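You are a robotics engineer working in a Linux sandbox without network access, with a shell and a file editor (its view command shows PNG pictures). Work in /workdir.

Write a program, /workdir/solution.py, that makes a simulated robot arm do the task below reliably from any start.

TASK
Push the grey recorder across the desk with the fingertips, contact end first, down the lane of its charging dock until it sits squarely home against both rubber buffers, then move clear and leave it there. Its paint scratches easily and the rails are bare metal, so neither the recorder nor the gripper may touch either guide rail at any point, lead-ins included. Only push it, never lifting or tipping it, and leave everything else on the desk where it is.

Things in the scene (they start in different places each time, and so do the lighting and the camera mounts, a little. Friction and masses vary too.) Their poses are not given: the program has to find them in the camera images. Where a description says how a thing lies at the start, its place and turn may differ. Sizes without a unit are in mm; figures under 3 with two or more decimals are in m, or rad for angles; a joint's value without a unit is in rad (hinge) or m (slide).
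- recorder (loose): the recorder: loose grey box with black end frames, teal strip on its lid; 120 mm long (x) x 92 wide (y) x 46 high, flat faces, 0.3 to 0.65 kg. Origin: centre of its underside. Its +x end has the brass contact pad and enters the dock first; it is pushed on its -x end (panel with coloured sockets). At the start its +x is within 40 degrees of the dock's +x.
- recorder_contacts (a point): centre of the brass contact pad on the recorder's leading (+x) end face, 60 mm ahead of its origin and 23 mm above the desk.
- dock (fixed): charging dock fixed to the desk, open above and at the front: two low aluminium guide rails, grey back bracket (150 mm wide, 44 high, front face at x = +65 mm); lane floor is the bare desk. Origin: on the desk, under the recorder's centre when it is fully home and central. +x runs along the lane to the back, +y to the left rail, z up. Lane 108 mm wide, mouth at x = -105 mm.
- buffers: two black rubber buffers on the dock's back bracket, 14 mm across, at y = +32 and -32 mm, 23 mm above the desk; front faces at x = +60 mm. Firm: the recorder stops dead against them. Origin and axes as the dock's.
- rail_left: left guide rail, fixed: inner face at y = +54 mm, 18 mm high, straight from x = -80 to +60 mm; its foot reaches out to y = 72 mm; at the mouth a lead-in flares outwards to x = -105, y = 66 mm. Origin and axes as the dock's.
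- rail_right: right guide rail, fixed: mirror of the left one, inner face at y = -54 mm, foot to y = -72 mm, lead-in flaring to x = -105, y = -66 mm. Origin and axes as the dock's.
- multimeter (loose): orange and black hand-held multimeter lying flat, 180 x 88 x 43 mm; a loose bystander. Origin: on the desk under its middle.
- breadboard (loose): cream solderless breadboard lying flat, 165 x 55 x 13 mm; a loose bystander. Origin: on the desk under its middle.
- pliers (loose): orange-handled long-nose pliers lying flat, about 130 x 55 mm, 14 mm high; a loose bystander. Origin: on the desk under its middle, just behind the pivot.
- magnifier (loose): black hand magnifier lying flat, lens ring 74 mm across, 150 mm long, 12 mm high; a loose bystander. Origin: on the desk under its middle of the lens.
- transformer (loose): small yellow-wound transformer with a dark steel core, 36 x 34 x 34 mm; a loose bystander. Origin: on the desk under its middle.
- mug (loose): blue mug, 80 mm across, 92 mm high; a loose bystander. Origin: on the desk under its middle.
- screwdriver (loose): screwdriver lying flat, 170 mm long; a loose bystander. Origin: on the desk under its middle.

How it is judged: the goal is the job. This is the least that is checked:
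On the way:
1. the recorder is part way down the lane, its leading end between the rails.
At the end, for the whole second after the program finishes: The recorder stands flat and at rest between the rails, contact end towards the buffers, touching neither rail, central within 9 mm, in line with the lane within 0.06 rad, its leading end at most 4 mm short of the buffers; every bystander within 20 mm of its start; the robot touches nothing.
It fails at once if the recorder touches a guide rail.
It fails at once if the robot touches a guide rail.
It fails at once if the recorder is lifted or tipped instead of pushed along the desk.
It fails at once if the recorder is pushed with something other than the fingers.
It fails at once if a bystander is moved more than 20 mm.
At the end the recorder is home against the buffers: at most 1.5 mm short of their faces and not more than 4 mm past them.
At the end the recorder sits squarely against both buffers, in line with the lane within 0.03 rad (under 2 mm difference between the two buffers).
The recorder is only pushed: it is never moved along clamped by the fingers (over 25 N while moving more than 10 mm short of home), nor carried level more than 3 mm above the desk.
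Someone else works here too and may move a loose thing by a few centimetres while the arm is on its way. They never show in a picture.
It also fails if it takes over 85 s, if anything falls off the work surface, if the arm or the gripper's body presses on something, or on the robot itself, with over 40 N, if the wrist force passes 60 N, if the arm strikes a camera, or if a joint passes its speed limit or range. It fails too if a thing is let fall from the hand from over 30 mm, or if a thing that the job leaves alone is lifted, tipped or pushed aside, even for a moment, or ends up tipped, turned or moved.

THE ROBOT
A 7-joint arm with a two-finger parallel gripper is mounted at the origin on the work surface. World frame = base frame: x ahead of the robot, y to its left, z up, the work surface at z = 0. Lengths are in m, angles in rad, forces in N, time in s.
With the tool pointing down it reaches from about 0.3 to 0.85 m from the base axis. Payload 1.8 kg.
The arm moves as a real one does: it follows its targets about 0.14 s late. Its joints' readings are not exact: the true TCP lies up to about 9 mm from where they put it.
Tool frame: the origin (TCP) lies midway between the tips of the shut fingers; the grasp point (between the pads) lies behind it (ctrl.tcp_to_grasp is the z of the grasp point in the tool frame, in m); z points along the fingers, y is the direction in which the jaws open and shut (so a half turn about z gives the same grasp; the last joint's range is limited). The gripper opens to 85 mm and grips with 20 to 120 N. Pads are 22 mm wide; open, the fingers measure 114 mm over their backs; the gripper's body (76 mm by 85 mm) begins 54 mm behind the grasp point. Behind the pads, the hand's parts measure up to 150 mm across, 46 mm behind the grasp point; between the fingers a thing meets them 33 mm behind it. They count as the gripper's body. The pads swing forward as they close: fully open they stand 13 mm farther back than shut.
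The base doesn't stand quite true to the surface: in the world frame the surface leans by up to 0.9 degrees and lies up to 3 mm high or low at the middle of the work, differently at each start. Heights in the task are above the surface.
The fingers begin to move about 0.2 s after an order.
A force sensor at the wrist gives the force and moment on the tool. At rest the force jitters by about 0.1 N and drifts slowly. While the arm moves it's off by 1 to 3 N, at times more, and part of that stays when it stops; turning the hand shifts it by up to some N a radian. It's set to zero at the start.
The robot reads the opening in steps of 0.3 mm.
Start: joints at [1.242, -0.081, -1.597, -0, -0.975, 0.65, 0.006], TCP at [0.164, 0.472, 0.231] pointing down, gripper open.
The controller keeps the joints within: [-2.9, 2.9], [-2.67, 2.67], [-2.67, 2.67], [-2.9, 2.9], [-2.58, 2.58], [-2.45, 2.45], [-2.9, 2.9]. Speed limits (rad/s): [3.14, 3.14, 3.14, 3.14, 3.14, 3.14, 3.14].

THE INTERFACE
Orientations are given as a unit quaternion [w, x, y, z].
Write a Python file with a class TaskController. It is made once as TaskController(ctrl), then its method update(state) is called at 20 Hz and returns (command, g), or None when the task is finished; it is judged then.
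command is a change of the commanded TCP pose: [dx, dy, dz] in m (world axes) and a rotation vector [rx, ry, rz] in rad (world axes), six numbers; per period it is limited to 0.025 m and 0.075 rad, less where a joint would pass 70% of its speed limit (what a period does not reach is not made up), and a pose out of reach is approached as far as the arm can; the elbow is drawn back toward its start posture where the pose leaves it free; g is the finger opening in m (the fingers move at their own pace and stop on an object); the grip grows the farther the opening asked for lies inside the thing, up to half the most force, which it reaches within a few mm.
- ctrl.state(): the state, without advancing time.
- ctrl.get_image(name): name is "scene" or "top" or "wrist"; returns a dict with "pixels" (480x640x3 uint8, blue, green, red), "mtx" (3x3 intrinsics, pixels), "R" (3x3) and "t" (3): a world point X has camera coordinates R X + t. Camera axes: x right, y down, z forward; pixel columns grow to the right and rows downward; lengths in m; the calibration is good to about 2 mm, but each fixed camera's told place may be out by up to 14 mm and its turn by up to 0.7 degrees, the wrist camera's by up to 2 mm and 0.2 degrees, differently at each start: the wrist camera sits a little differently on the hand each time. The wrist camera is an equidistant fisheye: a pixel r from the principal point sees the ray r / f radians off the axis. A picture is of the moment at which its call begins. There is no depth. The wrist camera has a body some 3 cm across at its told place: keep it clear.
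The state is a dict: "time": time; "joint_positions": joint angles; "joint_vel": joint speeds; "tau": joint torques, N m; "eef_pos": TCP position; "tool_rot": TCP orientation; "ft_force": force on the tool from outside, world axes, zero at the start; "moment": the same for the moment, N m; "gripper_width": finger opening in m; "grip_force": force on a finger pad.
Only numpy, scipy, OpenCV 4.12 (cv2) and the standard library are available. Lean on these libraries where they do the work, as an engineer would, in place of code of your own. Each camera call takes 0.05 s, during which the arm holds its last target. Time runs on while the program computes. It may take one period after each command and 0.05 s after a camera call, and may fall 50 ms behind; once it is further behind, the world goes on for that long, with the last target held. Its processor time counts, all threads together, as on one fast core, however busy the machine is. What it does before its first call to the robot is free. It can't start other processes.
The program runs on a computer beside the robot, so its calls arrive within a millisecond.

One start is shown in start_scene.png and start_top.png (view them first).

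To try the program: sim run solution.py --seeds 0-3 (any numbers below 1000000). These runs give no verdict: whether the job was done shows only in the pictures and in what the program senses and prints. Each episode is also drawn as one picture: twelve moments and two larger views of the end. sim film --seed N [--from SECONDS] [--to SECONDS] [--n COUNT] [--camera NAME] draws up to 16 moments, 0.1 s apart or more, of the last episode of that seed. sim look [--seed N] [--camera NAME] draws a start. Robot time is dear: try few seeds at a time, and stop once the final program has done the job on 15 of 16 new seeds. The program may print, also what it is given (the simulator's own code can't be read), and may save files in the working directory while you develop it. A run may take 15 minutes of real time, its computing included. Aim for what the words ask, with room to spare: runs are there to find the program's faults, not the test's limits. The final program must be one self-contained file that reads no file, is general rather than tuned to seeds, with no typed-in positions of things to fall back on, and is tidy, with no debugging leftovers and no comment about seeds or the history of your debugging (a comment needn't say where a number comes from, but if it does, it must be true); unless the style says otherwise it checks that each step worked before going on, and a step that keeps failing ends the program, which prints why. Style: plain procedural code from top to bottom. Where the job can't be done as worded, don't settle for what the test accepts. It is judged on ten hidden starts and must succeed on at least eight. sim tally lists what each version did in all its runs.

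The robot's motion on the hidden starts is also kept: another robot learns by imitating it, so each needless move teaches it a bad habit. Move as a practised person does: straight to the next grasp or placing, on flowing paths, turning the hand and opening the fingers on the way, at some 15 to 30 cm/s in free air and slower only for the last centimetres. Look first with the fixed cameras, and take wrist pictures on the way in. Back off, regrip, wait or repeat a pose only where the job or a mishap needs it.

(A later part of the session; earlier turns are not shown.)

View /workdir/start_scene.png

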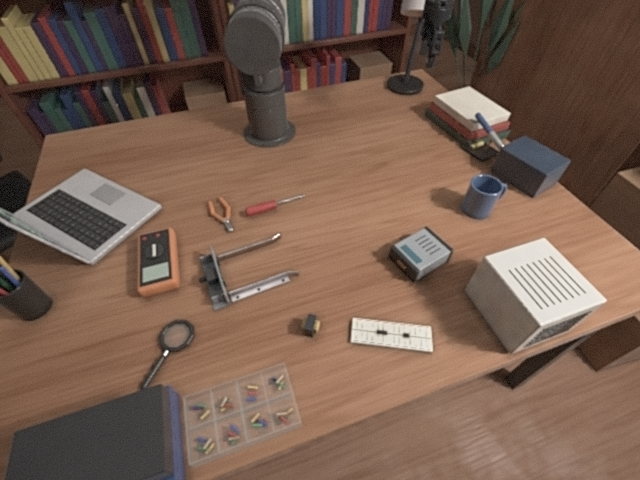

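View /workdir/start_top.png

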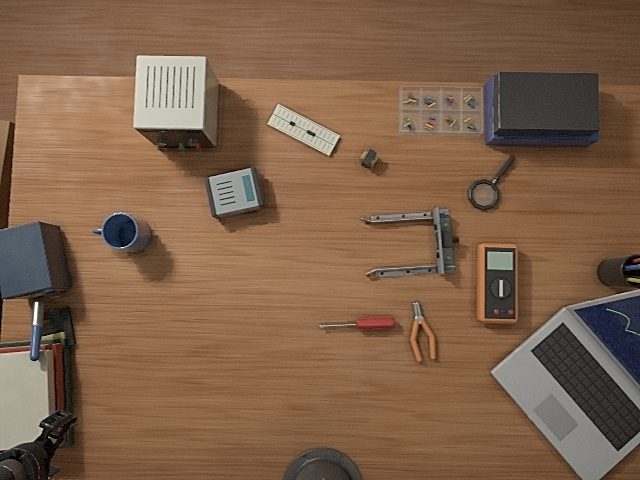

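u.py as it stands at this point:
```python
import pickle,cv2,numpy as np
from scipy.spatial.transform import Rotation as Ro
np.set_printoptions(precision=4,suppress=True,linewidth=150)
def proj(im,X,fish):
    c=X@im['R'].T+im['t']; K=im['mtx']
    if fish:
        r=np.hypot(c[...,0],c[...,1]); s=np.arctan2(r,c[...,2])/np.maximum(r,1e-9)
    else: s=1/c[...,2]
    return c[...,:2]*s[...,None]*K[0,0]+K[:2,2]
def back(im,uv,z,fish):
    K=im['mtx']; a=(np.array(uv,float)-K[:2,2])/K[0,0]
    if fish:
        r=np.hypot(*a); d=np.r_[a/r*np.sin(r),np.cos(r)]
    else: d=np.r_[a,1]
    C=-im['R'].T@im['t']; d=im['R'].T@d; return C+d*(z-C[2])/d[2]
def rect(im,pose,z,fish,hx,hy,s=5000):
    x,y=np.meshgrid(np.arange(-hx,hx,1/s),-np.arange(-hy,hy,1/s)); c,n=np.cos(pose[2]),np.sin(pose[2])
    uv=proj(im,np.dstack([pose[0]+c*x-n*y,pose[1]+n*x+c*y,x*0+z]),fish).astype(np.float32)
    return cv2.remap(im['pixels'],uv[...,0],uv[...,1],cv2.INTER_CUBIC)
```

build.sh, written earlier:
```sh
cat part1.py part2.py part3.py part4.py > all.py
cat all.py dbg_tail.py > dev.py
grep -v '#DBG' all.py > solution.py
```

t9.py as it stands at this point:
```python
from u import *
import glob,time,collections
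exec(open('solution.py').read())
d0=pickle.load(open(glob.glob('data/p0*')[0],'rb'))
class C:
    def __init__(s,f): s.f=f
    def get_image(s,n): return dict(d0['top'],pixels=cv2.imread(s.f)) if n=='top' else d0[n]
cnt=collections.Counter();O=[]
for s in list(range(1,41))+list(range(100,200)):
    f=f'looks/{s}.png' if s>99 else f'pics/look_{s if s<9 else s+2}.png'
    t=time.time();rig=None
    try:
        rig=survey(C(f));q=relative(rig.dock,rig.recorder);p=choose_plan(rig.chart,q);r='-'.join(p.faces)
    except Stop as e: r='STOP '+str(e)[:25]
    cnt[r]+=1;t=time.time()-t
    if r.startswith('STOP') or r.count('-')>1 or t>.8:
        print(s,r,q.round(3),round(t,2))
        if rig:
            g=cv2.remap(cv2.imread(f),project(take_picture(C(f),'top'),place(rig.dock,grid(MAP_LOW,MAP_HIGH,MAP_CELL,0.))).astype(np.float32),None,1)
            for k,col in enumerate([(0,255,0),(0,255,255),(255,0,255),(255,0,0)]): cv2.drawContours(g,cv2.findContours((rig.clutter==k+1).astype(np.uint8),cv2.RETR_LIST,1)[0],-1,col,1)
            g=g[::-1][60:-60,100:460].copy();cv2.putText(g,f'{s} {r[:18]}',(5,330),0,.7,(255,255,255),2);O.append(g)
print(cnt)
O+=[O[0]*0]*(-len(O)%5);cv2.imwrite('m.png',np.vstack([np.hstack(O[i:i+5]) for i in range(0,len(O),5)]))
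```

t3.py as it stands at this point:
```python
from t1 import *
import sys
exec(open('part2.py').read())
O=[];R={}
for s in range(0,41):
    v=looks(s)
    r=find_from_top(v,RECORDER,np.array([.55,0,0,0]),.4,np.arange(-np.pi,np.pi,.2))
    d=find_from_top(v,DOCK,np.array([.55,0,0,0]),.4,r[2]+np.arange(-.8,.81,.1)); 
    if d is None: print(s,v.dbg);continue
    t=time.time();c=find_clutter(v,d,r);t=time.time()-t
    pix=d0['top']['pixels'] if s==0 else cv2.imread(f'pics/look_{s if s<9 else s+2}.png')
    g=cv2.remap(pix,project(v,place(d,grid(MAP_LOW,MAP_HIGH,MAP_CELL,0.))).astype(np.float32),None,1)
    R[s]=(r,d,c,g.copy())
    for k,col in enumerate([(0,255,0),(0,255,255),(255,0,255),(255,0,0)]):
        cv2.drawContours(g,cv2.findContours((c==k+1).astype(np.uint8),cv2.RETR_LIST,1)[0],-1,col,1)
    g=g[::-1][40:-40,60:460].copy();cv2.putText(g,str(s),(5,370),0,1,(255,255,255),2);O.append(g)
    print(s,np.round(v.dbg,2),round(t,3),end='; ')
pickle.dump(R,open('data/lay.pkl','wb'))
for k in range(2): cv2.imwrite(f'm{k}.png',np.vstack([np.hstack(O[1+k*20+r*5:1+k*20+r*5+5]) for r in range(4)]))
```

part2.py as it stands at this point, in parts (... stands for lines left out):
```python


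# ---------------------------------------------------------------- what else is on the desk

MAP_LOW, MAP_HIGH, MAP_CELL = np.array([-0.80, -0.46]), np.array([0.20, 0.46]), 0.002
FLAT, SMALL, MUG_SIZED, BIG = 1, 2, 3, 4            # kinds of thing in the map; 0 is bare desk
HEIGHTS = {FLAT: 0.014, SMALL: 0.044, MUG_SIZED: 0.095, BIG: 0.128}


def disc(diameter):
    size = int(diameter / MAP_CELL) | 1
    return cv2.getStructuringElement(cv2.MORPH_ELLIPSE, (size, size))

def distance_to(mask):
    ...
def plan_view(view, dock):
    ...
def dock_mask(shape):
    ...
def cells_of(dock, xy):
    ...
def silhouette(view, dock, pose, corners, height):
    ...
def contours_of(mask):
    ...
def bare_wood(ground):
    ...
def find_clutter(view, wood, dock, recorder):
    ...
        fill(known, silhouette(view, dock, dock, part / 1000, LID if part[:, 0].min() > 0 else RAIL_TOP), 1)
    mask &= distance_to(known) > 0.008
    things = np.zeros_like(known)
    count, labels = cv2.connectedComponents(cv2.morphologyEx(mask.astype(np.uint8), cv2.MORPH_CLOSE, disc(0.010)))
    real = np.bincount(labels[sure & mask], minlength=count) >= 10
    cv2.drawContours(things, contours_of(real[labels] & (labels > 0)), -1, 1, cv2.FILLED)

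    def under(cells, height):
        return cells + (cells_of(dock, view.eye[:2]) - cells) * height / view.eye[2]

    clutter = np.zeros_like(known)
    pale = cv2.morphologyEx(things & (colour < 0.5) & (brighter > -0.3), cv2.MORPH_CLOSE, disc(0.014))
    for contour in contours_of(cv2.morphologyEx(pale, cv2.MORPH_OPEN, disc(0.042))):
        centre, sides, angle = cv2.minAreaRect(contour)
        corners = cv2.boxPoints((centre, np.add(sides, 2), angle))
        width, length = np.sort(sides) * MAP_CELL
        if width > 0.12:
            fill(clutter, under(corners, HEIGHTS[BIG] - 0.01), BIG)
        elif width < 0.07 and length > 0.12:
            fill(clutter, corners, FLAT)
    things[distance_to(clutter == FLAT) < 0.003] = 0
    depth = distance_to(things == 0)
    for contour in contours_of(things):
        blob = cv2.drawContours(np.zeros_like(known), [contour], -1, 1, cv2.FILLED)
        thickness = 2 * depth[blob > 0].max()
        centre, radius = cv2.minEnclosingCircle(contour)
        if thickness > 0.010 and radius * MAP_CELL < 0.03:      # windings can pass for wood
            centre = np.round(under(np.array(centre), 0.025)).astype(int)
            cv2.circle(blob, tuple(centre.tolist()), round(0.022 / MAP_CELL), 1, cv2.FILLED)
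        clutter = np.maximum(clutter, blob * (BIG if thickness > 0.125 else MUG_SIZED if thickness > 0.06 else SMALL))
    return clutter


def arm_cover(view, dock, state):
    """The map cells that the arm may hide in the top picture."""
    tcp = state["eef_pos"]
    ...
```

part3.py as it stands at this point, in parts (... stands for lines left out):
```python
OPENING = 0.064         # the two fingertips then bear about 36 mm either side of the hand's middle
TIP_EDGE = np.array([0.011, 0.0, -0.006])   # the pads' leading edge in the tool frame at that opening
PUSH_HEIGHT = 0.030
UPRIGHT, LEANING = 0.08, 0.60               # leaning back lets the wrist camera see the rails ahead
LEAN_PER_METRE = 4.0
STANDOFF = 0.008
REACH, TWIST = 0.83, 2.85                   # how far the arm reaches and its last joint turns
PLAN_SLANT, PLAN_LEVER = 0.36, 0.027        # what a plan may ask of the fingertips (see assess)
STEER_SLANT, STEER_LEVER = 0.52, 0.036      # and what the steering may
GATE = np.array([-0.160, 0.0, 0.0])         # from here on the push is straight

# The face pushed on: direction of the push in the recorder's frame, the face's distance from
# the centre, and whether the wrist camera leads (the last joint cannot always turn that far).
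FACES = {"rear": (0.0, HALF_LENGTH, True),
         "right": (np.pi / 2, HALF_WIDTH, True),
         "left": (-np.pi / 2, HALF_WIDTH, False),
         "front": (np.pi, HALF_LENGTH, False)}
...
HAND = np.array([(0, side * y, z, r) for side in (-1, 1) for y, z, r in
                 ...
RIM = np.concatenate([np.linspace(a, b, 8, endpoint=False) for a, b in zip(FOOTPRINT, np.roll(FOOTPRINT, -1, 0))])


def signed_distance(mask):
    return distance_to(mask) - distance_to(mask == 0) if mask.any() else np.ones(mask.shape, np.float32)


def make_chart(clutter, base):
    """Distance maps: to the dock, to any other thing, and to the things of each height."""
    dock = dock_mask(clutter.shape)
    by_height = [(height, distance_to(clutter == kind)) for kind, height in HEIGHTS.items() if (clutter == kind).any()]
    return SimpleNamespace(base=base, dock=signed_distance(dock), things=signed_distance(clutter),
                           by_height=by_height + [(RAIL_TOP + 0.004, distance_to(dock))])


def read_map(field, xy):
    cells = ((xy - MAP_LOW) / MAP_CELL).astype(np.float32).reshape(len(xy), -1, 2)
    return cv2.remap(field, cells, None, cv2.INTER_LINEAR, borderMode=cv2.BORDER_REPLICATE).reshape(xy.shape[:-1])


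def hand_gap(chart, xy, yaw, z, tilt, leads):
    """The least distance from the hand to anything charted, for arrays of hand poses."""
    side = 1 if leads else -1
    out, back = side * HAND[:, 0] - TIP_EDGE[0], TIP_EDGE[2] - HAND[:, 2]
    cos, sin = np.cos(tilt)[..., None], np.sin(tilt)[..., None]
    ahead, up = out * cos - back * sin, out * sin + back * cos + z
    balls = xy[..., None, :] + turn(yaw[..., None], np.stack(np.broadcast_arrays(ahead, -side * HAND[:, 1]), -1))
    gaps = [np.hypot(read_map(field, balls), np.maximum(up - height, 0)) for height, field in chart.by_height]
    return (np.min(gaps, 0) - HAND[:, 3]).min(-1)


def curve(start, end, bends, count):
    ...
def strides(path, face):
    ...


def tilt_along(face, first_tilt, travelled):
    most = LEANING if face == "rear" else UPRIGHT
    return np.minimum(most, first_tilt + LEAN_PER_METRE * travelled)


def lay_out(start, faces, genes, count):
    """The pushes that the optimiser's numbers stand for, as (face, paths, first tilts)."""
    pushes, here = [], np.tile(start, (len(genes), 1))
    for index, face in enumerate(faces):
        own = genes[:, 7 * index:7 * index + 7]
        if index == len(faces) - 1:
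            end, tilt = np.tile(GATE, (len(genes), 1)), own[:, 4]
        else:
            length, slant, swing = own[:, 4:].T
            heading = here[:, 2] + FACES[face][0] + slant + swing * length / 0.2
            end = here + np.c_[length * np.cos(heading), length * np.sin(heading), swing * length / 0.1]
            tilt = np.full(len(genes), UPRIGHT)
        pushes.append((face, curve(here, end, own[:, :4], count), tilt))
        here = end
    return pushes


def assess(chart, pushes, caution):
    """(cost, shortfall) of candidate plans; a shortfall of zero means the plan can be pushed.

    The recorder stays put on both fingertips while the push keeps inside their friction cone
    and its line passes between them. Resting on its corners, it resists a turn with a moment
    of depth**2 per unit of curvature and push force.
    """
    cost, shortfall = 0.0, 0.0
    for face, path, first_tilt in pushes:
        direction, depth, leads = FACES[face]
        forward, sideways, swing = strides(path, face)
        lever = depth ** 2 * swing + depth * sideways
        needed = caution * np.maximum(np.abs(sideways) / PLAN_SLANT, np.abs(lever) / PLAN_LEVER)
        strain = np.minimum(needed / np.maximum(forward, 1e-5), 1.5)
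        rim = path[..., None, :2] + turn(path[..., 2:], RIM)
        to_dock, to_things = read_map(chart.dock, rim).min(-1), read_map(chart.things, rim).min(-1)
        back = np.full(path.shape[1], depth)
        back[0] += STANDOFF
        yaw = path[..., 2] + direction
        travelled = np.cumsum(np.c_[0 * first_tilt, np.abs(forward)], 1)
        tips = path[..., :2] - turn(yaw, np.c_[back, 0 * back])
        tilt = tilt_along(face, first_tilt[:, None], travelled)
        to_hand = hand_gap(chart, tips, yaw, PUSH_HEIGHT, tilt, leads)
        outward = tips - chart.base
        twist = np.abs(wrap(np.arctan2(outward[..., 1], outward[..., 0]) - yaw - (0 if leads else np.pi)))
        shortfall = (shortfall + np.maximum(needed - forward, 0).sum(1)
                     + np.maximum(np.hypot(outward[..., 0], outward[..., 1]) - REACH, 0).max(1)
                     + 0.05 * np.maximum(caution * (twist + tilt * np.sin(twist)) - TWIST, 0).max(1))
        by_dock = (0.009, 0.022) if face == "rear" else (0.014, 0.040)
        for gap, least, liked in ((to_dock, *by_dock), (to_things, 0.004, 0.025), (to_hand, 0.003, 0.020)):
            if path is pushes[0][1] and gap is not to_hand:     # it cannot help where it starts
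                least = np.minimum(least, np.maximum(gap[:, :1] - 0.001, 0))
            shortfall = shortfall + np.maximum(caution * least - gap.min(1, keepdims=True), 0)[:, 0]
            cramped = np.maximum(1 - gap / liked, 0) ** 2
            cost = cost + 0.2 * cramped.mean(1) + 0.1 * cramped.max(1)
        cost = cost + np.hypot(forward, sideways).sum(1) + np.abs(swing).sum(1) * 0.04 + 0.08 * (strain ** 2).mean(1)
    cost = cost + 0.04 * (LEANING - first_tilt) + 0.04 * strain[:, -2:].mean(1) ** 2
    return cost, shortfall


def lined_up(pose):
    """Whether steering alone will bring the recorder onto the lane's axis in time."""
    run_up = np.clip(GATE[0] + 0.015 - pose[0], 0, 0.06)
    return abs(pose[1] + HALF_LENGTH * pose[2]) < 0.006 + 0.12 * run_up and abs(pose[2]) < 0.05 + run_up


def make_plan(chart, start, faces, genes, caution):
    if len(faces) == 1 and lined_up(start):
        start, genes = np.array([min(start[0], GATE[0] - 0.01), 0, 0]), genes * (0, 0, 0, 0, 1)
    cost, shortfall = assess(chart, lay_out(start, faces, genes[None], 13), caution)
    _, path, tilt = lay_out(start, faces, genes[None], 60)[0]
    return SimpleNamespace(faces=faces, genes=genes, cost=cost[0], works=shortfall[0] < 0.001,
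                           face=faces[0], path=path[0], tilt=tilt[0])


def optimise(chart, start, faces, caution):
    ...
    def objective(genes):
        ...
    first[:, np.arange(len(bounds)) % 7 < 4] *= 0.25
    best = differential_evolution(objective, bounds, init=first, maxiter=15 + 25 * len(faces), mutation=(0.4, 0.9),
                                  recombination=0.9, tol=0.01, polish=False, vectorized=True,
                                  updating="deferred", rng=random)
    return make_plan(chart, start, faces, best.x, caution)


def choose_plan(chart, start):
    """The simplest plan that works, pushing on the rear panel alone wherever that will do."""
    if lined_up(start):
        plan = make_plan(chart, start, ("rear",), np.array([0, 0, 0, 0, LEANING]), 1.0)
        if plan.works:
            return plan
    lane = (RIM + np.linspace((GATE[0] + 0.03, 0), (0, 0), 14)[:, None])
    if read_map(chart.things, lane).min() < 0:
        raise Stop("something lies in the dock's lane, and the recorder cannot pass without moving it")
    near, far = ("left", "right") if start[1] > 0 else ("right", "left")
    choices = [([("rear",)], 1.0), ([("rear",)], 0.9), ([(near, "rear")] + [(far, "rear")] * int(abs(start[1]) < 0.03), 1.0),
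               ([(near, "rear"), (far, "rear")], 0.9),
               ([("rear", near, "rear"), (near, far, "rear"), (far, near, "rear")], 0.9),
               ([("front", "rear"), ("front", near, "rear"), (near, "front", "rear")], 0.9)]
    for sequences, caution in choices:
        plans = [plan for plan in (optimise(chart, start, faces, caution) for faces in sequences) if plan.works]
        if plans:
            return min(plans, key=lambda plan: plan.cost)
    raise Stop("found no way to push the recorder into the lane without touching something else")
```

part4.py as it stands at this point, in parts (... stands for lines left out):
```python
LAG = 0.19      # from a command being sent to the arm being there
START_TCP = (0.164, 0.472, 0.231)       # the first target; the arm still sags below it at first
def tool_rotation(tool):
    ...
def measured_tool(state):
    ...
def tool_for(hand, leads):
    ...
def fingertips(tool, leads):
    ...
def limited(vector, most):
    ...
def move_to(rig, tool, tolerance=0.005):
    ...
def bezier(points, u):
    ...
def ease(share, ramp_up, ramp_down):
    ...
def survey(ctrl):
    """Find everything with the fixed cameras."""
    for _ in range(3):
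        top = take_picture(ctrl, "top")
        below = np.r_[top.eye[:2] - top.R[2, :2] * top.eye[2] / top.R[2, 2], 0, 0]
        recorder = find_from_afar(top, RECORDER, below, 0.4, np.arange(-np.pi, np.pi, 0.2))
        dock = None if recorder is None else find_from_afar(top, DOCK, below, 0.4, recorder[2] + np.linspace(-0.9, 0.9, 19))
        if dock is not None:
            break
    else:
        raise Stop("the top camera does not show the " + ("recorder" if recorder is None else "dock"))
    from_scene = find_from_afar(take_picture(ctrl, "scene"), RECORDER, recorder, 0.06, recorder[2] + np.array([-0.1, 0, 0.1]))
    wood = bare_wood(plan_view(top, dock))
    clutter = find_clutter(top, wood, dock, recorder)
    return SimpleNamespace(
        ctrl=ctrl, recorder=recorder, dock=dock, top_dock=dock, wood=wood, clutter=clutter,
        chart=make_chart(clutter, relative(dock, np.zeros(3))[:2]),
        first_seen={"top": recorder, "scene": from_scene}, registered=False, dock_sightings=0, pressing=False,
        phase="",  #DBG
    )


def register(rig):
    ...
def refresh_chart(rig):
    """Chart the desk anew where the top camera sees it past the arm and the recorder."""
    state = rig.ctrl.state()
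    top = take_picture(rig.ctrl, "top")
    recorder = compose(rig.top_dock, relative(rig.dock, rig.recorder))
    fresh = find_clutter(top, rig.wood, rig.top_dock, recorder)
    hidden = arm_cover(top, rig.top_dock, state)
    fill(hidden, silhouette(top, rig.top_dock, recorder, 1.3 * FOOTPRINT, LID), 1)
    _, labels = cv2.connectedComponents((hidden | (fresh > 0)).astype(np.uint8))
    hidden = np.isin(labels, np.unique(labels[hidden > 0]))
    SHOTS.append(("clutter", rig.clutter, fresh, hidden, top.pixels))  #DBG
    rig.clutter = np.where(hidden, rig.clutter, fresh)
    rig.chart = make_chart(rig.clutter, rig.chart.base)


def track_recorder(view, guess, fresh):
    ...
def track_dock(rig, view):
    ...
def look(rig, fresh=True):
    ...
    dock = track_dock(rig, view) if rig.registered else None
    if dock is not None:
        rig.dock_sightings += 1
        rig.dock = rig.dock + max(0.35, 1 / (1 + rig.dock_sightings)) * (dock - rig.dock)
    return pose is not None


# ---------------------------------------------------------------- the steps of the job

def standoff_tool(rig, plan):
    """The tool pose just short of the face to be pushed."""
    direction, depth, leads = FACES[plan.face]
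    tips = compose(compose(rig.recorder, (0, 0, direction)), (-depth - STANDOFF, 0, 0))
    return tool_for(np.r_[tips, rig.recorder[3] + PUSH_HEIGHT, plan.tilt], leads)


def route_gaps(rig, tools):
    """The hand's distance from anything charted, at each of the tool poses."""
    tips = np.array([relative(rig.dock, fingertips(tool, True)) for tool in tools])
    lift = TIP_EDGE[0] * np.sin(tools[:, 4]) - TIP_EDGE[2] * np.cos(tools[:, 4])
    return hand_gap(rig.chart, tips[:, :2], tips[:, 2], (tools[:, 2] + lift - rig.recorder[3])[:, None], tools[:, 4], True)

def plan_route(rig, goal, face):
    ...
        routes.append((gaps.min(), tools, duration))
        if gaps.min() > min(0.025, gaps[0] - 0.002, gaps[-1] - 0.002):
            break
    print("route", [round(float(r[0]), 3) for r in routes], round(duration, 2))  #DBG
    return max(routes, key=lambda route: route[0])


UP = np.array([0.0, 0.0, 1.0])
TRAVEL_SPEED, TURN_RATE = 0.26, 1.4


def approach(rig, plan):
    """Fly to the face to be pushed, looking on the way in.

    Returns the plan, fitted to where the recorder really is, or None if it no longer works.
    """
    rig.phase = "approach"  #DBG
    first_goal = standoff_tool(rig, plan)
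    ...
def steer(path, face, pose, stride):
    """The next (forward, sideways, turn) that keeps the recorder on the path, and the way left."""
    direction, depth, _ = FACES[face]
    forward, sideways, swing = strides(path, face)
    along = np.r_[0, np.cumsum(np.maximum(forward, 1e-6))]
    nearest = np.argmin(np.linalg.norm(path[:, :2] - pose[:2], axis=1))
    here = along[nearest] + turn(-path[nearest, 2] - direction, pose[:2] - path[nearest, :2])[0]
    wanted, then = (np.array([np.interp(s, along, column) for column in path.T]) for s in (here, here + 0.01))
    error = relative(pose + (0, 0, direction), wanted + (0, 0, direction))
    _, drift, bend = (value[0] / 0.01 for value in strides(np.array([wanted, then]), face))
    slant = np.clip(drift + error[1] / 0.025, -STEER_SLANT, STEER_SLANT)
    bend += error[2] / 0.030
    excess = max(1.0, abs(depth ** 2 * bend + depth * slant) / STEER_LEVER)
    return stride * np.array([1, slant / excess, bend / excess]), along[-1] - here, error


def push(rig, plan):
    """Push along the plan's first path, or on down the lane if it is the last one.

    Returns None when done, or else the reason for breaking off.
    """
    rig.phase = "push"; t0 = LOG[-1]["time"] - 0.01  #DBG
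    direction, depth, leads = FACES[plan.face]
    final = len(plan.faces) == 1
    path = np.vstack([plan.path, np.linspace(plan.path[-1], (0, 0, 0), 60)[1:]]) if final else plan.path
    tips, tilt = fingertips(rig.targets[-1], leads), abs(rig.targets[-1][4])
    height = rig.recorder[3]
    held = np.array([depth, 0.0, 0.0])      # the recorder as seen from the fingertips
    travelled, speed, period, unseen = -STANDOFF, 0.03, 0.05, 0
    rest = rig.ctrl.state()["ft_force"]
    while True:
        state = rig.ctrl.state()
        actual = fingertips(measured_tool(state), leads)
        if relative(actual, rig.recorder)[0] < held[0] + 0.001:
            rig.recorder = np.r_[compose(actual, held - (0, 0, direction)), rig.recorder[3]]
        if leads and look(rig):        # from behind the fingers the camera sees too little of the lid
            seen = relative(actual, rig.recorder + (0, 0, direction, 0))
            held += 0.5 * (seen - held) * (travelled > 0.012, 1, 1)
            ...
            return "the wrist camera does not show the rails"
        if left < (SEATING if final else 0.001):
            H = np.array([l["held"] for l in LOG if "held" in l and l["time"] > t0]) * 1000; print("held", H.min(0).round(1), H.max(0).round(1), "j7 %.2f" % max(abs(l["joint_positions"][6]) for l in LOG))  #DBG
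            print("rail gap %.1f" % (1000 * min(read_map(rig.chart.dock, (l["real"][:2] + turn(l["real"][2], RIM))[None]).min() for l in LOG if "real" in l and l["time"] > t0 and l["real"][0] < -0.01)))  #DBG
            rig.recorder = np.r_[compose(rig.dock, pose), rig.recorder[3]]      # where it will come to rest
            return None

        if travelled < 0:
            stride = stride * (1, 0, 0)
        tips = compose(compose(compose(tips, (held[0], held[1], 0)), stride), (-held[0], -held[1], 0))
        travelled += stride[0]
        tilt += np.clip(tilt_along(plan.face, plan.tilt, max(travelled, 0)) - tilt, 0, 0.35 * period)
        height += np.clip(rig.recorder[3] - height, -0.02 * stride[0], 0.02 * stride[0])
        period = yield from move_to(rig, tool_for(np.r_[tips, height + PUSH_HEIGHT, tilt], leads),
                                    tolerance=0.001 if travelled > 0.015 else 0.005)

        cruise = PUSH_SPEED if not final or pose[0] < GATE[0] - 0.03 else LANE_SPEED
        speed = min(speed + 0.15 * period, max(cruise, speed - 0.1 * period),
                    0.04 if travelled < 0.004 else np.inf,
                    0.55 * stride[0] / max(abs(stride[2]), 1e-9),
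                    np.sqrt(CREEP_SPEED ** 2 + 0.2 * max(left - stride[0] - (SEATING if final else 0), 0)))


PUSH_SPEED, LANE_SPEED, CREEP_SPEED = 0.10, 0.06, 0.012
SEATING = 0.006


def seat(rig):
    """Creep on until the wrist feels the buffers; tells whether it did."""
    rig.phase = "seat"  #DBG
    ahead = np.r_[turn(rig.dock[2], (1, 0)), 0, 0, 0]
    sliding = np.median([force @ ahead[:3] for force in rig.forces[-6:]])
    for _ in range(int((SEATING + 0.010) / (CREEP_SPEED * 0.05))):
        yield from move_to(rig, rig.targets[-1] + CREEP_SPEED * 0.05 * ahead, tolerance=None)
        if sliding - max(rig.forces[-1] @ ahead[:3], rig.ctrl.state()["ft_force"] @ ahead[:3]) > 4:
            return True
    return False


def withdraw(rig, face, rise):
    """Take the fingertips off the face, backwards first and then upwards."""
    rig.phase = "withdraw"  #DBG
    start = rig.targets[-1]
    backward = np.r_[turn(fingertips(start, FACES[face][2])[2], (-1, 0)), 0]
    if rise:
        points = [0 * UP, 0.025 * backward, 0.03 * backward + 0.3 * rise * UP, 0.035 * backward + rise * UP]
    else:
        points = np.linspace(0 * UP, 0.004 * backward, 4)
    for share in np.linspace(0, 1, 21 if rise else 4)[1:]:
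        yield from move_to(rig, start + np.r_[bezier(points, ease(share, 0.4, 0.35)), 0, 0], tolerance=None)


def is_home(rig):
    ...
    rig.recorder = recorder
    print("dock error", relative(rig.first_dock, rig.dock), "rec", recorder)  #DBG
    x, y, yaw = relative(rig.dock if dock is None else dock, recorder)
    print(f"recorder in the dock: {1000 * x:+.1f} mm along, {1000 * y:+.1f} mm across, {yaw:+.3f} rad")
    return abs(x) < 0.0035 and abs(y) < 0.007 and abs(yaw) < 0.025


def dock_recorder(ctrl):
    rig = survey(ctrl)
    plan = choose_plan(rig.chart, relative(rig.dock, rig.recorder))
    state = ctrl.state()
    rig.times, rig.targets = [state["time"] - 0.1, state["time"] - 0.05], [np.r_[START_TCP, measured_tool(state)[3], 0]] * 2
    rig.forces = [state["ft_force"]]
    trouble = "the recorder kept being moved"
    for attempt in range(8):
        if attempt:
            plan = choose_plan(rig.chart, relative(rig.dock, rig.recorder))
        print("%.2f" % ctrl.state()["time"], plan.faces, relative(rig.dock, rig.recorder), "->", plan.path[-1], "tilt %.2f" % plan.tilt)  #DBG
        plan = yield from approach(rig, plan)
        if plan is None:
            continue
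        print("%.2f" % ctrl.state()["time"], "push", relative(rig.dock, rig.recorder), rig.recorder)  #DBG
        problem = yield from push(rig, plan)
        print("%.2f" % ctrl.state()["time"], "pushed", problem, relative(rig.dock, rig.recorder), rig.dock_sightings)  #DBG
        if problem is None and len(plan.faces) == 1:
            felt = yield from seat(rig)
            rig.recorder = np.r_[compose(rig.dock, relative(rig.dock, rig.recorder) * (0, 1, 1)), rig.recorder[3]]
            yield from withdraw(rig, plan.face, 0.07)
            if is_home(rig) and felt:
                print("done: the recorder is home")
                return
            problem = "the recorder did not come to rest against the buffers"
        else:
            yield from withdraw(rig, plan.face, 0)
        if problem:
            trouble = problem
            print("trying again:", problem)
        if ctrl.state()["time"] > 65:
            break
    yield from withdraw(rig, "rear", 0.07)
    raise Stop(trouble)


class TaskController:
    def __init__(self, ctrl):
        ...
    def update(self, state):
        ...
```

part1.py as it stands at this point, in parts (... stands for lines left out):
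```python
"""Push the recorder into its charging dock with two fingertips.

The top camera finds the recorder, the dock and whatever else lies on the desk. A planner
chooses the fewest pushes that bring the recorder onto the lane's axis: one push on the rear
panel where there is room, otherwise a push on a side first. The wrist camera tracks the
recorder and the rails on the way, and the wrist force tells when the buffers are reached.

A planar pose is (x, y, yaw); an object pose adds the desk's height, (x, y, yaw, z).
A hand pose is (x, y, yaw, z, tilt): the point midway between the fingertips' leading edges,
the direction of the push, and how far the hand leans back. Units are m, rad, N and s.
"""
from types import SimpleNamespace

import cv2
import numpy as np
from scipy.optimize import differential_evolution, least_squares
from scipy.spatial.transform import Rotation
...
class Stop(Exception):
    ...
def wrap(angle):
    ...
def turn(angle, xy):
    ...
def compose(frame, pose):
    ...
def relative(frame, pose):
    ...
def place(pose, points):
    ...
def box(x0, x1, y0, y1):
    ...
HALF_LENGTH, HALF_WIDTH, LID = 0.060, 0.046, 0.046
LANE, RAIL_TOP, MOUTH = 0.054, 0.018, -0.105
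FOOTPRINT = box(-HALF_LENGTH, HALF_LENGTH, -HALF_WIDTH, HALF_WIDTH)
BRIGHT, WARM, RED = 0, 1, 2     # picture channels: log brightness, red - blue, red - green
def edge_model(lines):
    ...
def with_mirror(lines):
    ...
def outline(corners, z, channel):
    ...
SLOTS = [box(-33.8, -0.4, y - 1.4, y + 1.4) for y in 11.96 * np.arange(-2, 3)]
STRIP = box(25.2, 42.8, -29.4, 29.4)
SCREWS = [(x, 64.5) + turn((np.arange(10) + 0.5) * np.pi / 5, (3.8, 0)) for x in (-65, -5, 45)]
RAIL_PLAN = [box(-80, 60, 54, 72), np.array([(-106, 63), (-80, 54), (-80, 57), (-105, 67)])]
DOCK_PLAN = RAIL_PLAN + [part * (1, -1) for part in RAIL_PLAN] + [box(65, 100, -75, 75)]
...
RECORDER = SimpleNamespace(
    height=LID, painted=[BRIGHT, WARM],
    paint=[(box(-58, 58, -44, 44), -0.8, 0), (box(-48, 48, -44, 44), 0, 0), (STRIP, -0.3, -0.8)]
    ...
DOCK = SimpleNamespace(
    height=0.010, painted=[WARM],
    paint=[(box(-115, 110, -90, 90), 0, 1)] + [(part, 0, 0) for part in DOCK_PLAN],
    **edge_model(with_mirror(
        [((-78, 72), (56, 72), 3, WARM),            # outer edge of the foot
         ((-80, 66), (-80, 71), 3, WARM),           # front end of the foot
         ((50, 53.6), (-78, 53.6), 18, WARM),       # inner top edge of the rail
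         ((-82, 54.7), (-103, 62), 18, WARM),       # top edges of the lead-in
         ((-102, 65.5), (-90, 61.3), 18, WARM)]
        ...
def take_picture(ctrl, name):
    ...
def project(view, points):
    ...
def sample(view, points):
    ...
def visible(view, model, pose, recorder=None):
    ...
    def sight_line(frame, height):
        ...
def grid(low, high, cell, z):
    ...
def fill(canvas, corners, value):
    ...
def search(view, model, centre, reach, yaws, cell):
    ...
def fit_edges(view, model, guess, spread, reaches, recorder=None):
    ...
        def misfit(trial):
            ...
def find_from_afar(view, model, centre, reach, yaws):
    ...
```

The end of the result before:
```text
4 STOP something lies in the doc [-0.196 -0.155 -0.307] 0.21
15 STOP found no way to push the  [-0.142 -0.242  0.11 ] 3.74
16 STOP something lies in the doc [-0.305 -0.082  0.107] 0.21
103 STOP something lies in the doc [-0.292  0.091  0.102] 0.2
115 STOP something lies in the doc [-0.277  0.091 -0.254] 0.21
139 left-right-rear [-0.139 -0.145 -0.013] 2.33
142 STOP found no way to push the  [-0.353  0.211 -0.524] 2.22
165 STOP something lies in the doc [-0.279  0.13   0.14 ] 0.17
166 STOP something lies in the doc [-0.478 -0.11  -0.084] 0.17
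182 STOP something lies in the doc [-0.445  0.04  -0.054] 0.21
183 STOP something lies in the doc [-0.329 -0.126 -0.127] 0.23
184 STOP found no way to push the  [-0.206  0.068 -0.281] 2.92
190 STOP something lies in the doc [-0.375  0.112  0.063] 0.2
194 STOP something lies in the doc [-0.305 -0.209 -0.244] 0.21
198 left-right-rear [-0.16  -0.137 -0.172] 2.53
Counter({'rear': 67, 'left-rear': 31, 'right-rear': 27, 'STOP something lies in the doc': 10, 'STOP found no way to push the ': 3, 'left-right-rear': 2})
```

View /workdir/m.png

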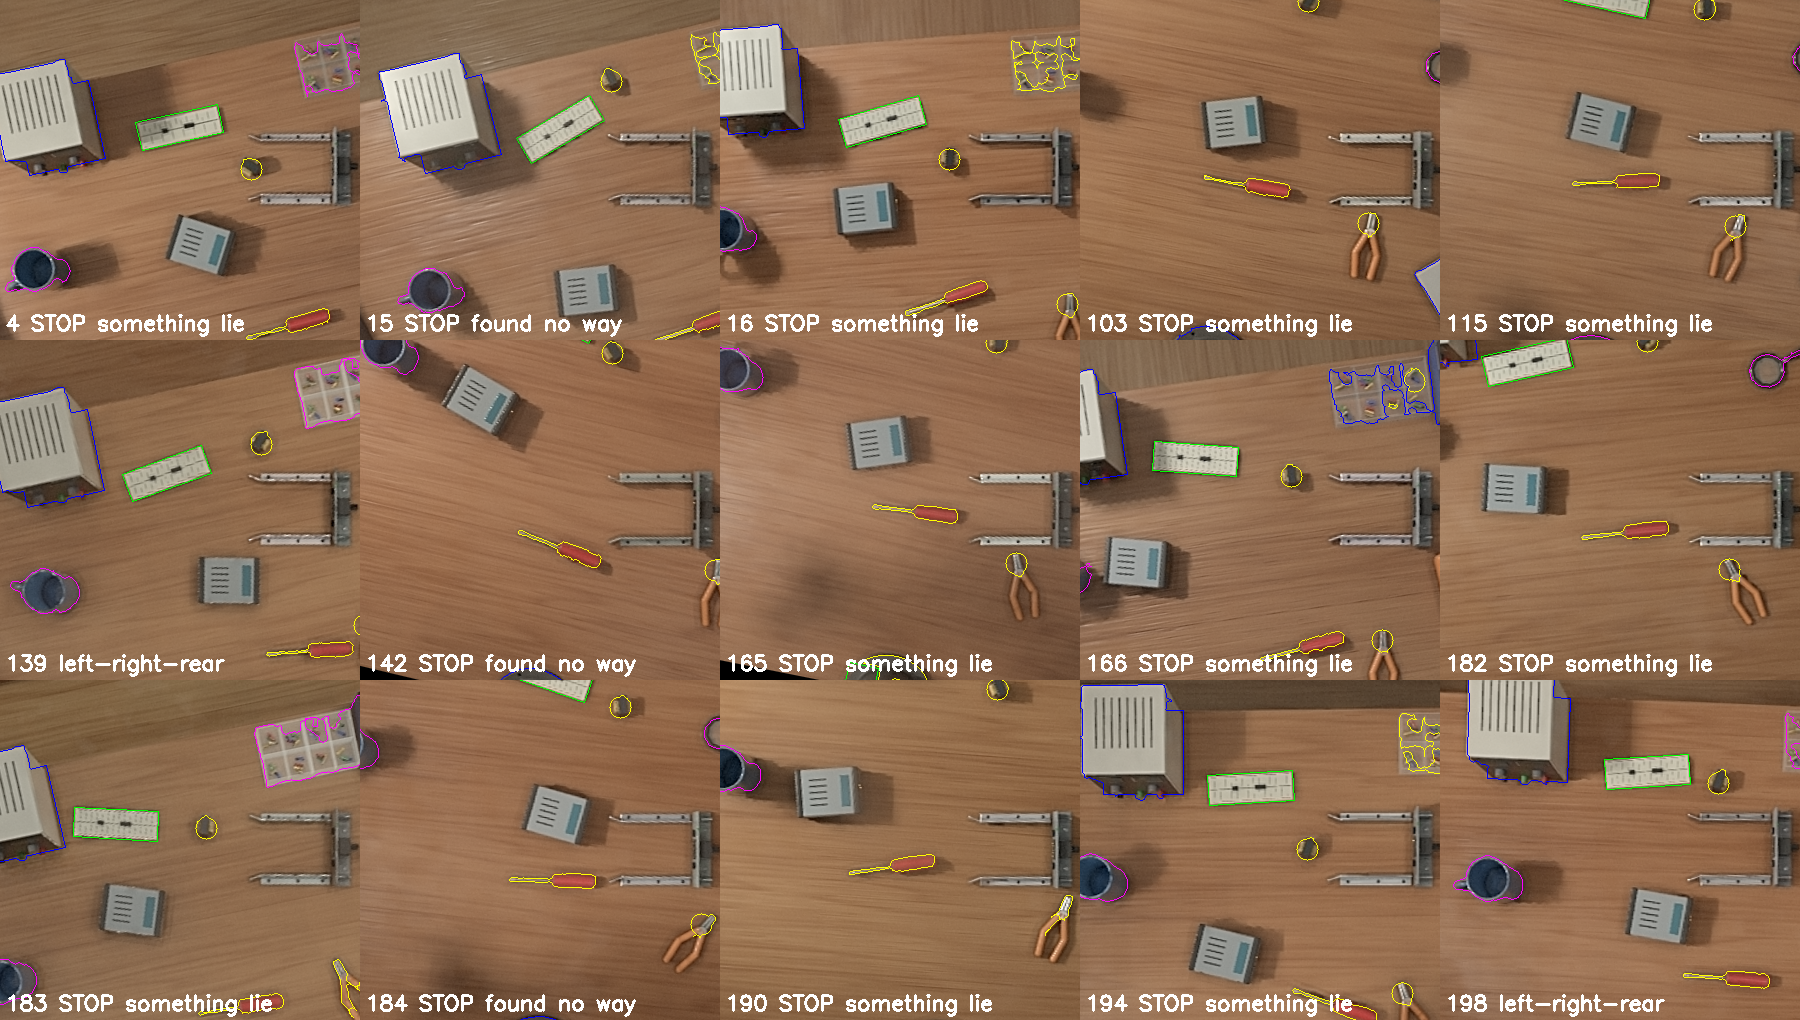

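```bash
cd /workdir; cat > t10.py <<'E'
from u import *
import glob,time,sys
exec(open('solution.py').read())
d0=pickle.load(open(glob.glob('data/p0*')[0],'rb'))
class C:
    def __init__(s,f): s.f=f
    def get_image(s,n): return dict(d0['top'],pixels=cv2.imread(s.f)) if n=='top' else d0[n]
for s in (142,184,139,198,15):
    f=f'looks/{s}.png' if s>99 else f'pics/look_{s if s<9 else s+2}.png'
    rig=survey(C(f));q=relative(rig.dock,rig.recorder);ch=rig.chart;print(s,q,rig.recorder,'gate gap',read_map(ch.things,(RIM+np.linspace((-.16,0),(0,0),14)[:,None])).min())
    for fc,(dr,dp,le) in FACES.items():
        t=compose(compose(q,(0,0,dr)),(-dp-STANDOFF,0,0));print('  ',fc,hand_gap(ch,t[None,:2],t[None,2],.03,np.array([.08]),le),np.linalg.norm(t[:2]-ch.base),end='')
    print()
    for faces in [('rear',),('left','rear'),('right','rear'),('front','rear'),('front','right','rear'),('right','left','rear')]:
        p=optimise(ch,q,faces,.9);print('   ',faces,round(p.cost,2),assess(ch,lay_out(q,faces,p.genes[None],13),.9)[1],p.path[-1])
E
python3 t10.py
```

```text
142 [-0.3528  0.211  -0.5238] [ 0.6075  0.2203 -1.8712  0.    ] gate gap 0.0175752
   rear [0.0331] 0.689434866312752   right [0.1017] 0.6040777833543518   left [0.1046] 0.6900596650597699   front [0.1526] 0.6076083235086783
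    ('rear',) 0.54 [0.0027] [-0.16  0.    0.  ]
    ('left', 'rear') 0.54 [0.0027] [-0.3757  0.1696 -0.6079]
    ('right', 'rear') 0.58 [0.0027] [-0.3448  0.2267 -0.6412]
    ('front', 'rear') 0.58 [0.0027] [-0.367   0.2178 -0.5625]
    ('front', 'right', 'rear') 0.61 [0.0027] [-0.3663  0.2175 -0.5508]
    ('right', 'left', 'rear') 0.58 [0.0027] [-0.3448  0.224  -0.5256]
184 [-0.2062  0.0677 -0.2812] [ 0.511   0.0194 -1.7405  0.    ] gate gap 0.002
   rear [0.0906] 0.5296063464127827   right [0.0282] 0.45868076173645134   left [0.0619] 0.5643331794627624   front [0.0139] 0.5017898927529182
    ('rear',) 0.6 [0.0616] [-0.16  0.    0.  ]
    ('left', 'rear') 0.46 [0.0016] [-0.2181  0.0204 -0.0674]
    ('right', 'rear') 0.75 [0.0391] [-0.1964  0.1122 -0.9486]
    ('front', 'rear') 0.55 [0.0016] [-0.255   0.0801 -0.5285]
    ('front', 'right', 'rear') 0.61 [0.0016] [-0.2706  0.0805 -0.5733]
    ('right', 'left', 'rear') 0.49 [0.0016] [-0.2018  0.0832 -0.2821]
139 [-0.1393 -0.1449 -0.0133] [ 0.5545  0.0433 -1.8391  0.    ] gate gap 0.0099938
   rear [0.1105] 0.5827825522569043   right [0.0666] 0.5057204874019514   left [0.0099] 0.6072546427590818   front [0.0297] 0.5369282161662358
    ('rear',) 0.79 [0.3687] [-0.16  0.    0.  ]
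    ('left', 'rear') 1.38 [0.0542] [-0.0766 -0.2938  1.6039]
    ('right', 'rear') 0.59 [0.0102] [-0.1976 -0.0146  0.2885]
    ('front', 'rear') 0.58 [0.] [-0.2779 -0.141   0.7076]
    ('front', 'right', 'rear') 0.45 [0.] [-0.1867 -0.1435  0.0241]
    ('right', 'left', 'rear') 0.68 [0.0096] [-0.2141 -0.0154  0.3781]
198 [-0.1604 -0.1366 -0.172 ] [ 0.5465  0.07   -1.7126  0.    ] gate gap 0.06402461
   rear [0.1205] 0.5728240806818348   right [0.0309] 0.4991262732481106   left [0.011] 0.6032002465846248   front [0.0341] 0.5369042249017142
    ('rear',) 0.54 [0.3012] [-0.16  0.    0.  ]
    ('left', 'rear') 1.19 [0.0562] [-0.1414 -0.2363  1.3474]
    ('right', 'rear') 0.41 [0.0072] [-0.1926 -0.0022  0.0476]
    ('front', 'rear') 0.47 [0.] [-0.2892 -0.1105  0.5227]
    ('front', 'right', 'rear') 0.27 [0.] [-0.2086 -0.1273 -0.1525]
    ('right', 'left', 'rear') 0.45 [0.0074] [-0.1986  0.0111  0.0994]
15 [-0.1423 -0.2425  0.1096] [ 0.4947  0.1269 -1.719  -0.    ] gate gap -0.0112000005
   rear [0.123] 0.5408314946840246   right [0.0734] 0.46148106462951966   left [0.0969] 0.5609019765613492   front [0.0661] 0.4883575479910874
    ('rear',) 1.1 [0.4072] [-0.16  0.    0.  ]
    ('left', 'rear') 1.32 [0.0541] [-0.0971 -0.3334  1.5959]
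    ('right', 'rear') 0.86 [0.0148] [-0.2247 -0.0563  0.6078]
    ('front', 'rear') 1.16 [0.0264] [-0.2792 -0.2719  0.8527]
    ('front', 'right', 'rear') 0.88 [0.0148] [-0.1654 -0.244   0.1376]
    ('right', 'left', 'rear') 1.0 [0.0148] [-0.2283 -0.074   1.0957]
```

```bash
cd /workdir; python3 - <<'E'
def rep(s,a,b):
    assert a in s,a
    return s.replace(a,b)
s=open('part2.py').read()
s=rep(s,'''            cv2.circle(blob, tuple(centre.tolist()), round(0.022 / MAP_CELL), 1, cv2.FILLED)
        clutter = np.maximum(clutter, blob * (BIG if thickness > 0.125 else MUG_SIZED if thickness > 0.06 else SMALL))
''','''            cv2.circle(blob, tuple(centre.tolist()), round(0.022 / MAP_CELL), 1, cv2.FILLED)
        if thickness > 0.06:
            blob *= BIG if thickness > 0.125 else MUG_SIZED
        else:                                                   # a shaft or a wire lies low
            stout = cv2.dilate(cv2.morphologyEx(blob, cv2.MORPH_OPEN, disc(0.016)), disc(0.010))
            blob *= np.where(stout, SMALL, FLAT).astype(np.uint8)
        clutter = np.maximum(clutter, blob)
''')
s=rep(s,"FLAT: 0.014","FLAT: 0.015")
s=rep(s,'''    def under(cells, height):''','''    # Sort the things by height, going by their size and colour.
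    def under(cells, height):''')
s=rep(s,"        if width > 0.12:\n","        if width > 0.12:                                        # the lid of a big case\n")
s=rep(s,"        elif width < 0.07 and length > 0.12:\n","        elif width < 0.07 and length > 0.12:                    # the breadboard\n")
s=rep(s,"# windings can pass for wood","# the transformer, whose windings look like wood")
open('part2.py','w').write(s)

s=open('part3.py').read()
s=rep(s,"GATE = np.array([-0.160, 0.0, 0.0])         # from here on the push is straight","GATE = -0.160                               # the recorder's x from which the push is straight")
a=s.index('def make_chart');b=s.index('def read_map');c=s.index('def hand_gap')
s=s[:a]+s[b:c]+'''def make_chart(clutter, base):
    """Distance maps (to the dock, to other things, to things of each height) and the lane's entry.

    The entry lies on the lane's axis, unless a thing stands close beside the way in.
    """
    dock, things = dock_mask(clutter.shape), signed_distance(clutter)
    by_height = [(height, distance_to(clutter == kind)) for kind, height in HEIGHTS.items() if (clutter == kind).any()]
    offsets = np.linspace(-0.003, 0.003, 7)
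    room = np.array([read_map(things, RIM + np.linspace((GATE, y), (0, y), 16)[:, None]).min() for y in offsets])
    best = np.argmax(np.minimum(room, 0.008) - 0.3 * np.abs(offsets))
    return SimpleNamespace(base=base, dock=signed_distance(dock), things=things,
                           by_height=by_height + [(RAIL_TOP + 0.004, distance_to(dock))],
                           gate=np.array([GATE, offsets[best], 0.0]), lane_room=room[best])


'''+s[c:]
s=rep(s,"def lay_out(start,","def lay_out(chart, start,").replace("lay_out(start,","lay_out(chart, start,")
s=rep(s,"np.tile(GATE,","np.tile(chart.gate,")
s=rep(s,'''def lined_up(pose):
    """Whether steering alone will bring the recorder onto the lane's axis in time."""
    run_up = np.clip(GATE[0] + 0.015 - pose[0], 0, 0.06)
    return abs(pose[1] + HALF_LENGTH * pose[2]) < 0.006 + 0.12 * run_up and abs(pose[2]) < 0.05 + run_up
''','''def lined_up(chart, pose):
    """Whether steering alone will bring the recorder into line with the lane in time."""
    run_up = np.clip(GATE + 0.015 - pose[0], 0, 0.06)
    nose = pose[1] + HALF_LENGTH * pose[2] - chart.gate[1]
    return abs(nose) < 0.006 + 0.12 * run_up and abs(pose[2]) < 0.05 + run_up
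''')
s=s.replace("lined_up(start)","lined_up(chart, start)")
s=rep(s,"np.array([min(start[0], GATE[0] - 0.01), 0, 0])","np.r_[min(start[0], GATE - 0.01), chart.gate[1:]]")
s=rep(s,'''def make_plan(chart, start, faces, genes, caution):
''','''def make_plan(chart, start, faces, genes, caution):
    """A plan from `start`, with its first push laid out in full."""
''')
s=rep(s,'''    """The pushes that the optimiser's numbers stand for, as (face, paths, first tilts)."""''','''    """The pushes that rows of the optimiser's numbers stand for, as (face, paths, first tilts).

    Each push has four bends. The last one adds the hand's first tilt, and each earlier one
    its length, its slant and how much it turns the recorder.
    """''')
s=rep(s,"    of depth**2 per unit of curvature and push force.\n","    of depth**2 per unit of curvature and push force. A `caution` below 1 eases the margins.\n")
a=s.index('def choose_plan')
s=s[:a]+'''def choose_plan(chart, start):
    """The simplest plan that works, pushing on the rear panel alone wherever that will do."""
    if chart.lane_room < 0.002:
        raise Stop("something lies in the way into the lane, and the recorder cannot pass without moving it")
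    if lined_up(chart, start):
        plan = make_plan(chart, start, ("rear",), np.array([0, 0, 0, 0, LEANING]), 1.0)
        if plan.works:
            return plan
    near, far = ("left", "right") if start[1] > 0 else ("right", "left")
    either_side = [(near, "rear"), (far, "rear")]
    choices = [([("rear",)], 1.0),
               ([("rear",)], 0.9),
               (either_side if abs(start[1]) < 0.03 else either_side[:1], 1.0),
               (either_side, 0.9),
               ([("front", "rear"), ("front", near, "rear")], 0.9),
               ([("rear", near, "rear"), (near, far, "rear"), (far, near, "rear"), (near, "front", "rear")], 0.85)]
    for sequences, caution in choices:
        plans = [plan for plan in (optimise(chart, start, faces, caution) for faces in sequences) if plan.works]
        if plans:
            return min(plans, key=lambda plan: plan.cost + 0.15 * len(plan.faces))
    raise Stop("found no way to push the recorder into the lane without touching something else")
'''
open('part3.py','w').write(s)

s=open('part4.py').read()
s=rep(s,"UP = np.array([0.0, 0.0, 1.0])\nTRAVEL_SPEED, TURN_RATE = 0.26, 1.4\n\n\n","")
s=rep(s,"PUSH_SPEED, LANE_SPEED, CREEP_SPEED = 0.10, 0.06, 0.012\nSEATING = 0.006\n\n\n","")
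s=rep(s,"the steps of the job\n\n","""the steps of the job

UP = np.array([0.0, 0.0, 1.0])
TRAVEL_SPEED, TURN_RATE = 0.26, 1.4
PUSH_SPEED, LANE_SPEED, CREEP_SPEED = 0.10, 0.06, 0.012
SEATING = 0.006         # the last stretch, pushed by feel


""")
s=rep(s,"np.linspace(plan.path[-1], (0, 0, 0), 60)","np.linspace(plan.path[-1], plan.path[-1] * (0, 1, 1), 60)")
s=rep(s,"GATE[0] - 0.03","GATE - 0.03")
s=rep(s,'''    """The next (forward, sideways, turn) that keeps the recorder on the path, and the way left."""''','''    """The next (forward, sideways, turn) along the path, the way left, and the error now."""''')
s=rep(s,'''        state = rig.ctrl.state()
        actual =''','''        # Where is the recorder now, and where will it be once the arm has caught up?
        state = rig.ctrl.state()
        actual =''')
s=rep(s,'''        if travelled < 0:
            stride''','''        # Carry the hand along as if the recorder were fixed to it.
        if travelled < 0:
            stride''')
a=s.index('def dock_recorder')
s=s[:a]+'''def push_home(rig, plan):
    """Push after push until the recorder is home, planning anew after each."""
    trouble = "the recorder kept being moved"
    for _ in range(8):
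        print("%.2f" % rig.ctrl.state()["time"], plan.faces, relative(rig.dock, rig.recorder), "->", plan.path[-1], "tilt %.2f" % plan.tilt)  #DBG
        plan = yield from approach(rig, plan)
        if plan is not None:
            print("pushing on the", plan.face, "face")
            print("%.2f" % rig.ctrl.state()["time"], "push", relative(rig.dock, rig.recorder), rig.recorder)  #DBG
            problem = yield from push(rig, plan)
            print("%.2f" % rig.ctrl.state()["time"], "pushed", problem, relative(rig.dock, rig.recorder), rig.dock_sightings)  #DBG
            if problem is None and len(plan.faces) == 1:
                felt = yield from seat(rig)
                rig.recorder[:3] = compose(rig.dock, relative(rig.dock, rig.recorder) * (0, 1, 1))
                yield from withdraw(rig, rise=0.07)
                if is_home(rig) and felt:
                    return
                problem = "the recorder did not come to rest against the buffers"
            else:
                yield from withdraw(rig, rise=0)
            if problem:
                trouble = problem
                print("broke off:", problem)
        if rig.ctrl.state()["time"] > 65:
            raise Stop("out of time")
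        plan = choose_plan(rig.chart, relative(rig.dock, rig.recorder))
    raise Stop(trouble)


def do_the_job(ctrl):
    rig = None
    try:
        rig = survey(ctrl)
        plan = choose_plan(rig.chart, relative(rig.dock, rig.recorder))
        yield from push_home(rig, plan)
        print("done: the recorder is home")
    except Stop as reason:
        print("stopped:", reason)
        if rig is not None and rig.targets[-1][2] < rig.recorder[3] + LID:
            yield from withdraw(rig, rise=0.07)


class TaskController:
    def __init__(self, ctrl):
        self.steps = do_the_job(ctrl)

    def update(self, state):
        return next(self.steps, None)
'''
s=rep(s,"def withdraw(rig, face, rise):","def withdraw(rig, rise):")
s=rep(s,"backward = np.r_[turn(fingertips(start, FACES[face][2])[2], (-1, 0)), 0]","backward = np.r_[turn(start[3], (-np.sign(start[4]), 0)), 0]       # against the way the fingers point")
s=rep(s,'''    return SimpleNamespace(
        ctrl=ctrl, recorder=recorder, dock=dock, top_dock=dock, wood=wood, clutter=clutter,
        chart=make_chart(clutter, relative(dock, np.zeros(3))[:2]),
        first_seen={"top": recorder, "scene": from_scene}, registered=False, dock_sightings=0, pressing=False,
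''','''    state = ctrl.state()
    return SimpleNamespace(
        ctrl=ctrl, recorder=recorder.copy(), dock=dock.copy(), top_dock=dock, wood=wood, clutter=clutter,
        chart=make_chart(clutter, relative(dock, np.zeros(3))[:2]),
        first_seen={"top": recorder, "scene": from_scene}, registered=False, dock_sightings=0,
        times=[state["time"] - 0.1, state["time"] - 0.05], forces=[state["ft_force"]],
        targets=[np.r_[START_TCP, measured_tool(state)[3], 0]] * 2,
''')
s=rep(s,'"""Find everything with the fixed cameras."""','"""Find everything with the fixed cameras; returns the record that the later steps keep up."""')
open('part4.py','w').write(s)
s=open('part1.py').read()
s=rep(s,"otherwise a push on a side first.","otherwise a push on another face first.")
s=rep(s,'''A planar pose is (x, y, yaw); an object pose''','''The steps that move the arm are generators, which yield one command per control period.

A planar pose is (x, y, yaw); an object pose''')
open('part1.py','w').write(s)
E
sh build.sh; python3 t9.py; for s in 198 184 142; do sim run dev.py --seeds $s | grep -v afar; done
```

```text
seed 198: ran (21.9 s, 1.65 s of it while the program computed)
  peaks (forces smoothed over 0.04 s; joint_speed as a share of its limit): {'wrist_N': 11.96, 'joint_speed': 0.52}
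  printed:
    1.47 ('front', 'right', 'rear') [-0.1615 -0.1376 -0.1722] -> [-0.2055 -0.1304 -0.1418] tilt 0.08
    route [0.035] 3.57
    register scene [ 0.0001  0.0004 -0.008 ] offset [ 0.0039 -0.0181 -0.0018 -0.0039]
    pushing on the front face
    5.17 push [-0.1575 -0.1378 -0.1751] [ 0.5097  0.0688 -1.7202 -0.0029]
    held [60.  0.  0.] [60.  0.  0.] j7 1.68
    rail gap 33.0
    6.27 pushed None [-0.2013 -0.1306 -0.1509] 10
    6.63 ('right', 'rear') [-0.2013 -0.1306 -0.1509] -> [-0.1963  0.0008 -0.0201] tilt 0.08
    route [0.035] 2.89
    pushing on the right face
    9.53 push [-0.2021 -0.1282 -0.1529] [ 0.5172  0.1103 -1.6949 -0.0046]
    held [45.1 -1.  -2.6] [46.  -0.   2.2] j7 1.68
    rail gap 32.0
    11.58 pushed None [-0.1958  0.0027 -0.0249] 20
    11.73 ('rear',) [-0.1958  0.0027 -0.0249] -> [-0.16  0.    0.  ] tilt 0.60
    route [0.047] 3.14
    pushing on the rear face
    14.98 push [-0.1957  0.0033 -0.0285] [ 0.6492  0.1077 -1.565  -0.0033]
    held [57.9 -1.3 -0.8] [60.  -0.   2.4] j7 2.22
    rail gap 7.4
    18.73 pushed None [-0.0047 -0.0001 -0.0004] 62
    dock error [ 0.0011  0.0004 -0.0041] rec [ 0.6518 -0.0875 -1.5402 -0.0052]
    recorder in the dock: -0.7 mm along, -0.3 mm across, -0.001 rad
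    done: the recorder is home
    data/run_2166351.pkl
seed 198 drawn, picture: /workdir/pics/film_11_198.png
1 run
seed 184: ran (15.82 s, 0.32 s of it while the program computed)
  peaks (forces smoothed over 0.04 s; joint_speed as a share of its limit): {'wrist_N': 16.69, 'joint_speed': 0.57}
  printed:
    0.42 ('left', 'rear') [-0.2078  0.0676 -0.2755] -> [-0.22    0.0205 -0.0844] tilt 0.08
    route [0.063] 3.64
    register top [ 0.0003  0.0003 -0.0045] offset [-0.0132 -0.0144  0.0031 -0.0052]
    pushing on the left face
    4.17 push [-0.2086  0.0716 -0.2749] [ 0.4934  0.0178 -1.7365 -0.005 ]
    held [46.  0.  0.] [46.  0.  0.] j7 0.43
    rail gap 40.3
    5.32 pushed None [-0.2204  0.0251 -0.1004] 12
    5.47 ('rear',) [-0.2204  0.0251 -0.1004] -> [-0.16   0.003  0.   ] tilt 0.59
    route [0.046] 3.25
    pushing on the rear face
    8.87 push [-0.2177  0.0287 -0.1013] [ 0.4497  0.0211 -1.5624 -0.0047]
    held [58.1 -0.3 -0.5] [60.   2.1  7.3] j7 2.36
    rail gap 4.3
    12.72 pushed None [-0.0053  0.0029 -0.0007] 45
    dock error [ 0.003  -0.0014 -0.0015] rec [ 0.4473 -0.1997 -1.4658 -0.0081]
    recorder in the dock: -0.4 mm along, +3.0 mm across, -0.000 rad
    done: the recorder is home
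    data/run_2166754.pkl
seed 184 drawn, picture: /workdir/pics/film_12_184.png
1 run
seed 142: ran (13.55 s, 0.2 s of it while the program computed)
  peaks (forces smoothed over 0.04 s; joint_speed as a share of its limit): {'wrist_N': 20.76, 'joint_speed': 0.35}
  printed:
    0.25 ('rear',) [-0.3497  0.2126 -0.5237] -> [-0.16  0.    0.  ] tilt 0.22
    route [0.017] 3.67
    register top [-0.     -0.0001  0.0056] offset [ 0.0001 -0.0143 -0.0013 -0.0043]
    pushing on the rear face
    4.05 push [-0.3497  0.2126 -0.5214] [ 0.5798  0.2286 -1.8656 -0.0047]
    held [56.4 -1.4 -0.8] [60.   7.  14.7] j7 2.68
    rail gap 5.9
    10.40 pushed None [-0.0054 -0.     -0.    ] 37
    dock error [-0.0002 -0.0007  0.0039] rec [ 0.4508 -0.1597 -1.3384 -0.0075]
    recorder in the dock: -0.5 mm along, +0.1 mm across, +0.003 rad
    done: the recorder is home
    data/run_2167220.pkl
seed 142 drawn, picture: /workdir/pics/film_13_142.png
1 run
Traceback (most recent call last):
  File "/workdir/t9.py", line 13, in <module>
    rig=survey(C(f));q=relative(rig.dock,rig.recorder);p=choose_plan(rig.chart,q);r='-'.join(p.faces)
  File "<string>", line 660, in survey
AttributeError: 'C' object has no attribute 'state'
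```

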